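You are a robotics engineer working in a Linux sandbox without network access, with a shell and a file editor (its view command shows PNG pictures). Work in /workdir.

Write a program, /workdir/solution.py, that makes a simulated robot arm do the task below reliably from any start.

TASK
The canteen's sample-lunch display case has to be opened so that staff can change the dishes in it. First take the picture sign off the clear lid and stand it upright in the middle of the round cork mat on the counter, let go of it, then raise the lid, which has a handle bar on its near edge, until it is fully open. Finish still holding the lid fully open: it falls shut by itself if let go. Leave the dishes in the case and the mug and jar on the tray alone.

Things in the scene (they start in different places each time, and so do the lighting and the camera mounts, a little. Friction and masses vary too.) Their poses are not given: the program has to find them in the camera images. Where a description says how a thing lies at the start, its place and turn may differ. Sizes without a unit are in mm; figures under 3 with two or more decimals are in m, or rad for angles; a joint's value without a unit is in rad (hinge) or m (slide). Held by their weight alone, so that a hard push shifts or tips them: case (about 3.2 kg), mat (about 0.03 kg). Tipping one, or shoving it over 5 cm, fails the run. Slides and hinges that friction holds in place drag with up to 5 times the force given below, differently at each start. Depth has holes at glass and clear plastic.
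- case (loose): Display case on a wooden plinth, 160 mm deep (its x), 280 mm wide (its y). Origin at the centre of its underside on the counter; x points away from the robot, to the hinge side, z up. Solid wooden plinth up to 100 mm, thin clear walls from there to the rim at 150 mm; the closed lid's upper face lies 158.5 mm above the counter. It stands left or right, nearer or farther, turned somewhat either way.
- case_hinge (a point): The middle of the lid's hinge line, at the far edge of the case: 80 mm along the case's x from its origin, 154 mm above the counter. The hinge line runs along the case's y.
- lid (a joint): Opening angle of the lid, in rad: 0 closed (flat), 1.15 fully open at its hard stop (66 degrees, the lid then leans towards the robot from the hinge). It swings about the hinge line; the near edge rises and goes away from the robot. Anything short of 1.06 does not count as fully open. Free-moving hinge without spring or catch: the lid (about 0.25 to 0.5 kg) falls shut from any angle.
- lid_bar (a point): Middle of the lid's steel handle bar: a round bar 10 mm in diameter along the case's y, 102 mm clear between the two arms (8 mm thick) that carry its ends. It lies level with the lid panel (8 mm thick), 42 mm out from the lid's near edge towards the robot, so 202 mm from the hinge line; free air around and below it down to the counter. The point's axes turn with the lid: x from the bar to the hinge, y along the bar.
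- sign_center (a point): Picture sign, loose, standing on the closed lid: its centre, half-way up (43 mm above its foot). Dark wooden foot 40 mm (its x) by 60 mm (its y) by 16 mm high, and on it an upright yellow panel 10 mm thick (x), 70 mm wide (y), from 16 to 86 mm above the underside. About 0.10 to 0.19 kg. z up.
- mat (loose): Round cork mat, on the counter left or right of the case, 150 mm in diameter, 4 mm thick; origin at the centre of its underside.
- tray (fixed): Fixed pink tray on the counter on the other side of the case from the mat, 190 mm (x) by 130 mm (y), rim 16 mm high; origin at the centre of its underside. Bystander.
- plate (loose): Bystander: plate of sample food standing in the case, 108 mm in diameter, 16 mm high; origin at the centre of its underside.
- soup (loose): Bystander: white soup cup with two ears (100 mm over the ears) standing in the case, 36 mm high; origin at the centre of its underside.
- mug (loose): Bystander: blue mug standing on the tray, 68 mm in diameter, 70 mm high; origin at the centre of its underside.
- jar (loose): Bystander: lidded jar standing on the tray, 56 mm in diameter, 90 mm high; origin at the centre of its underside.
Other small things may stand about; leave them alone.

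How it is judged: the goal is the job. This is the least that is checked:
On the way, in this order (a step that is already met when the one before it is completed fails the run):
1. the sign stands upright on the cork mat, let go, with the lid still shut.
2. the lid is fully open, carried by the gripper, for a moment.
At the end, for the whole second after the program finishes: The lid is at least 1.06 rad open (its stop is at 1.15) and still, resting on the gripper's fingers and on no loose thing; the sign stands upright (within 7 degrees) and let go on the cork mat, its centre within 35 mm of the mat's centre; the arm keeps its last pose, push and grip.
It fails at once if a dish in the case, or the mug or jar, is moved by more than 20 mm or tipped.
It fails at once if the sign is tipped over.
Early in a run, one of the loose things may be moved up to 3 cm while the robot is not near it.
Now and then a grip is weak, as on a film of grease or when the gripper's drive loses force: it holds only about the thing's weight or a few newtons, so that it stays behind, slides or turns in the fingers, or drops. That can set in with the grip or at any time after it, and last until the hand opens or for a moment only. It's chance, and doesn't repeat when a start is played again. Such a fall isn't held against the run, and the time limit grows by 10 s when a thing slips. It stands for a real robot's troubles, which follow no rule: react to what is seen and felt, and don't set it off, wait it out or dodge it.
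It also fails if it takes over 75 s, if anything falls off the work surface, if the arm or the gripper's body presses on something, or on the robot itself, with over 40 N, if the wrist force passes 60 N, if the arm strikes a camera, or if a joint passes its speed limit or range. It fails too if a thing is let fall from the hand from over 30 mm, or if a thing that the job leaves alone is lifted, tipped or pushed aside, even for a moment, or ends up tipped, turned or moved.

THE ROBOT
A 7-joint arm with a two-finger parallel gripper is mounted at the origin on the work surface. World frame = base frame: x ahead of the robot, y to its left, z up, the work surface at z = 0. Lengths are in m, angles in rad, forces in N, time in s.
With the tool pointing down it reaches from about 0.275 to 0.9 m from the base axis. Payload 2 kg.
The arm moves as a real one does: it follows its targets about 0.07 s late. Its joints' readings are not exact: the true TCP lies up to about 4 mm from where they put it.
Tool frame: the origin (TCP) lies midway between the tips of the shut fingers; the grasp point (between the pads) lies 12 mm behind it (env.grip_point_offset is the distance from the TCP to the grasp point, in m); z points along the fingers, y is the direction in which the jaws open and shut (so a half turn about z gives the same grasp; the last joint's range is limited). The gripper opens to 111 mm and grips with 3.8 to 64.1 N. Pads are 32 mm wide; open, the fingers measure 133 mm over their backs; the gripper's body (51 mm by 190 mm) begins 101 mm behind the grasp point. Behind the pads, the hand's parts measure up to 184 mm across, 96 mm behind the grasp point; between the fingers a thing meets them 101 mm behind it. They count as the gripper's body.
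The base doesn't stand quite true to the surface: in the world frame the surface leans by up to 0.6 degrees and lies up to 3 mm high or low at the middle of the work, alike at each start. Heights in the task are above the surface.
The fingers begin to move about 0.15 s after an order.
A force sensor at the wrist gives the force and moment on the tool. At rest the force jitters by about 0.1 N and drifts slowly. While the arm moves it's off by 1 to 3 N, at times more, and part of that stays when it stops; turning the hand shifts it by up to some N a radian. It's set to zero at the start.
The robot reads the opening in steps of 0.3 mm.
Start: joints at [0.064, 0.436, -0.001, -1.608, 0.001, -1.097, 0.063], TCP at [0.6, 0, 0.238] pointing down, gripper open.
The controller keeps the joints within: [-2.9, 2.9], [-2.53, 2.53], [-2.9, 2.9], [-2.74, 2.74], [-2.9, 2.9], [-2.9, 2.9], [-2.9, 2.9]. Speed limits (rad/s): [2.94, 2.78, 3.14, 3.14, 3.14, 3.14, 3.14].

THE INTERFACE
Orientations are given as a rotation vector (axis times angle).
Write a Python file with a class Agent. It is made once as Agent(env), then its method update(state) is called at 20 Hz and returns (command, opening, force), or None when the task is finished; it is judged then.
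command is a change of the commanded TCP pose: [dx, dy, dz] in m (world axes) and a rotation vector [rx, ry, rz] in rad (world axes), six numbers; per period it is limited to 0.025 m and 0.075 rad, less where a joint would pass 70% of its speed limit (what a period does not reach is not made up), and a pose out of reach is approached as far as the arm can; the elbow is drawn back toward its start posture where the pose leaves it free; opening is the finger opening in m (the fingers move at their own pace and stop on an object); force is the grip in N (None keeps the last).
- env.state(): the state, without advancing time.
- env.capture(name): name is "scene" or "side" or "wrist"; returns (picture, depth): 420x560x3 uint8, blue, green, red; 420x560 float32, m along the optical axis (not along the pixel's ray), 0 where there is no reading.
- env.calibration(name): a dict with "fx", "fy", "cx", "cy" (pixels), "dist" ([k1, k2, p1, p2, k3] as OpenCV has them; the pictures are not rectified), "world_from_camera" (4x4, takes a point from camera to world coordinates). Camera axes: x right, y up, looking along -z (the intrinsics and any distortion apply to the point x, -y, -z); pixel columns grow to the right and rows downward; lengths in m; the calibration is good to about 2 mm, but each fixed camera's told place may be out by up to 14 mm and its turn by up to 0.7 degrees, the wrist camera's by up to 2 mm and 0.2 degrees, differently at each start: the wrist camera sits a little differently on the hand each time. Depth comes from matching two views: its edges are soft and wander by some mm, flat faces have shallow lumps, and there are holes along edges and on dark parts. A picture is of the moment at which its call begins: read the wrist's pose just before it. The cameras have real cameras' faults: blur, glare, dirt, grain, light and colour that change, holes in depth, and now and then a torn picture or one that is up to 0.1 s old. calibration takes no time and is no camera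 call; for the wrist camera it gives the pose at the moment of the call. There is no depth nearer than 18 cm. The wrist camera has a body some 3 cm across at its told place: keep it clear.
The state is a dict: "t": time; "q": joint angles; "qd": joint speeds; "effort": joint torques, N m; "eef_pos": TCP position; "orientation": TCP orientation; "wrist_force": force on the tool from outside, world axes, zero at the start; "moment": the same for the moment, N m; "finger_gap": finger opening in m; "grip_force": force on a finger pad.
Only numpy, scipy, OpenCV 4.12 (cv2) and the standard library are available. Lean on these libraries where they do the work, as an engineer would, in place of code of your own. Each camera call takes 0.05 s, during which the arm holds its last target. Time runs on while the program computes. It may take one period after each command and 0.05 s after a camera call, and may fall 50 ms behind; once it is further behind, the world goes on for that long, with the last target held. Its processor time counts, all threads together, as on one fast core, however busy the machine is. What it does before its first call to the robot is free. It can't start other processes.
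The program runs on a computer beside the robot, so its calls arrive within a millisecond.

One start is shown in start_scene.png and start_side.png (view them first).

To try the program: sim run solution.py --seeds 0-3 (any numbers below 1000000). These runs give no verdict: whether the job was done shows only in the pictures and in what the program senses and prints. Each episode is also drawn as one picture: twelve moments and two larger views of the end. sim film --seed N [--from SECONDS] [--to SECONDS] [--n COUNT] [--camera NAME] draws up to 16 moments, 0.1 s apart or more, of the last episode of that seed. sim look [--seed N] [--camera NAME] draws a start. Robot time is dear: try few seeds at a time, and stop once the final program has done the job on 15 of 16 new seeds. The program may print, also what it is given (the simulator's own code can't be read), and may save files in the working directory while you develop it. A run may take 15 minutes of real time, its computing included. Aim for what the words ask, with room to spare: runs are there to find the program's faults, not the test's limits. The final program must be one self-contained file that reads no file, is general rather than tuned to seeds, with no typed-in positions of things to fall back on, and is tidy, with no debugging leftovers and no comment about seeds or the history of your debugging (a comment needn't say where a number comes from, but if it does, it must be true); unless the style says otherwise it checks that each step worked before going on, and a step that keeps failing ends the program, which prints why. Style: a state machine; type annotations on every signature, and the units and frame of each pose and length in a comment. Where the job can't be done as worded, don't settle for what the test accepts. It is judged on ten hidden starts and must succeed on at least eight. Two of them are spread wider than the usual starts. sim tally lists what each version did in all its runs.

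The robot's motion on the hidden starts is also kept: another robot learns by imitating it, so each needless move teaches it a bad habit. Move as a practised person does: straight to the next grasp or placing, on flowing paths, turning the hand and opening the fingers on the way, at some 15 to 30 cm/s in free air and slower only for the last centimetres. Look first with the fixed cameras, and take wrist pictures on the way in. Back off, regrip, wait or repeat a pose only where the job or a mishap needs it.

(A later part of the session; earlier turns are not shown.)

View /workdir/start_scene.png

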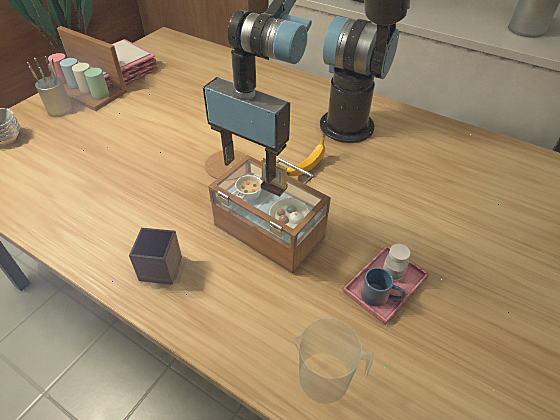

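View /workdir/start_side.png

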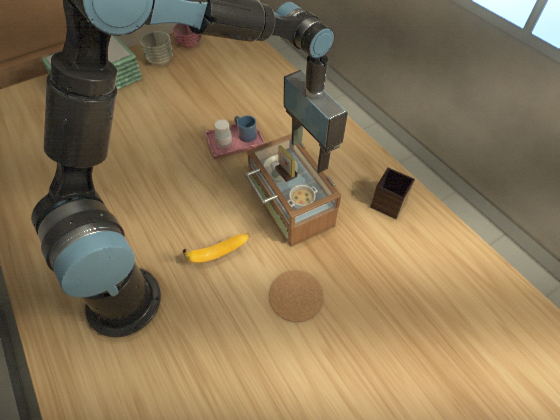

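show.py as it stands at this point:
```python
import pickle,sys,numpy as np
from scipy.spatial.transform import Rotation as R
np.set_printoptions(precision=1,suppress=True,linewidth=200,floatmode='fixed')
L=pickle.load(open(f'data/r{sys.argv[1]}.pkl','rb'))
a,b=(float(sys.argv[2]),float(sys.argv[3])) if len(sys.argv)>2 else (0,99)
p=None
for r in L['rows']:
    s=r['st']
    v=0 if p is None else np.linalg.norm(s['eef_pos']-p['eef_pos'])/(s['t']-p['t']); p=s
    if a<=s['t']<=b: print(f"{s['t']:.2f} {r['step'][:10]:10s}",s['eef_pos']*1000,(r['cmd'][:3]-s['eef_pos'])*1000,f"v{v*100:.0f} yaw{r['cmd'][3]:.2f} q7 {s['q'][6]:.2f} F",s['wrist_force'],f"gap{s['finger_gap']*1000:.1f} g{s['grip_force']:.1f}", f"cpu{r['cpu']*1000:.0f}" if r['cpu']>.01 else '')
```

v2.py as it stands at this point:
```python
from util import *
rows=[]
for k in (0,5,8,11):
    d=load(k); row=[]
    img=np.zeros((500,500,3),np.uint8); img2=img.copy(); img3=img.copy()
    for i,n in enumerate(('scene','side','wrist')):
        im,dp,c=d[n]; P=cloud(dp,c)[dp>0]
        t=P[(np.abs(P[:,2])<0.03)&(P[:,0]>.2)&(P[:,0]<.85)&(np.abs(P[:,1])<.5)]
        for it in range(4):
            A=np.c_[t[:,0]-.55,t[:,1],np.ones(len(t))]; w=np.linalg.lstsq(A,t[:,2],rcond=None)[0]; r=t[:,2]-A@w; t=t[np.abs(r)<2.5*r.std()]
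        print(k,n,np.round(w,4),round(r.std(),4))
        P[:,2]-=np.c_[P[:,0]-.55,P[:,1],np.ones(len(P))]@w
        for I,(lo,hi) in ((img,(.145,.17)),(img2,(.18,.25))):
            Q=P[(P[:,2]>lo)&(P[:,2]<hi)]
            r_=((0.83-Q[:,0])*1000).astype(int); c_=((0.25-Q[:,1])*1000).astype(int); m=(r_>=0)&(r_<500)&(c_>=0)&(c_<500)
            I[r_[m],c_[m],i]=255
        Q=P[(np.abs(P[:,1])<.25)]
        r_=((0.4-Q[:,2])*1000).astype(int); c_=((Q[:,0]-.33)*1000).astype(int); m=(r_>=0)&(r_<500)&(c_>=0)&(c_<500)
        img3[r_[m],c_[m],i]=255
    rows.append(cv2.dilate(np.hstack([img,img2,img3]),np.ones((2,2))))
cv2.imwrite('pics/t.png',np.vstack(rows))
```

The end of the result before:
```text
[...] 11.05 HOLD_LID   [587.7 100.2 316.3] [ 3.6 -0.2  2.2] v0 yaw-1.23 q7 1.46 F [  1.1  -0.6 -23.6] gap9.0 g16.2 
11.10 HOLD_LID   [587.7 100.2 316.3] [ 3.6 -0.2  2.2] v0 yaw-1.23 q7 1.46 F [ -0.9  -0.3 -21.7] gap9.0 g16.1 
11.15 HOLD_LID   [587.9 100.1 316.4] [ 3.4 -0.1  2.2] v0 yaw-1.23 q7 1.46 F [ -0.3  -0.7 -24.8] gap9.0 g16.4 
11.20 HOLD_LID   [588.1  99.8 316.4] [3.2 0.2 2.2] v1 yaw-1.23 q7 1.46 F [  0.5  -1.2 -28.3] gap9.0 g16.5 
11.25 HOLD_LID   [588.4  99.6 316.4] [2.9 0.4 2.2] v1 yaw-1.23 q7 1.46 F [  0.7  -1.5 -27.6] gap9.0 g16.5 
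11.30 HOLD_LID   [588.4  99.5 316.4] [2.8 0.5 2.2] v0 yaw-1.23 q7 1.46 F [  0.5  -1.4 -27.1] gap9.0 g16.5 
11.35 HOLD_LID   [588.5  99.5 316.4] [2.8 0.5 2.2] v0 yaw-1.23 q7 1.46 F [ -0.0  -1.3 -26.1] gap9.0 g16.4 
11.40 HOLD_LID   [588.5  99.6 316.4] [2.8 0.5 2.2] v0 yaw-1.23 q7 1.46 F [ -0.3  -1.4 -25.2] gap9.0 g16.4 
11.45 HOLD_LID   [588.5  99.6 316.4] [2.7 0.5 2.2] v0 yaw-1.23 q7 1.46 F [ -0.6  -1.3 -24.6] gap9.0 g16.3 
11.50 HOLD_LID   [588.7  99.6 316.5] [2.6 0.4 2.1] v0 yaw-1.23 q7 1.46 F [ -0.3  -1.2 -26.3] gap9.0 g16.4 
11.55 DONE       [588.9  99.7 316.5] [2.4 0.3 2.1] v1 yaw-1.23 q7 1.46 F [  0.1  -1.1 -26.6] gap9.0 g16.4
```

View /workdir/pics/film_13_0.png

```bash
cd /workdir; cat > wp.py <<'E'
import pickle,sys,numpy as np,cv2
L=pickle.load(open(f'data/r{sys.argv[1]}.pkl','rb'))
t=[]
for p in L['pics'][3:]:
    dp=p['dp']; hi=.6 if p['name']=='wrist' else 1.6
    col=cv2.applyColorMap((np.clip((dp-.15)/(hi-.15),0,1)*255).astype(np.uint8),cv2.COLORMAP_TURBO); col[dp==0]=0
    im=p['im'].copy(); cv2.putText(im,f"{p['st']['t']:.2f} {p['step']}",(5,20),0,.6,(0,0,255),2)
    t.append(np.hstack([im,col]))
t=t[int(sys.argv[2]):int(sys.argv[3])] if len(sys.argv)>2 else t
if len(t)%2: t.append(t[0]*0)
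cv2.imwrite('pics/t.png',np.vstack([np.hstack(t[i:i+2]) for i in range(0,len(t),2)]))
E
python3 wp.py 0
```

View /workdir/pics/t.png

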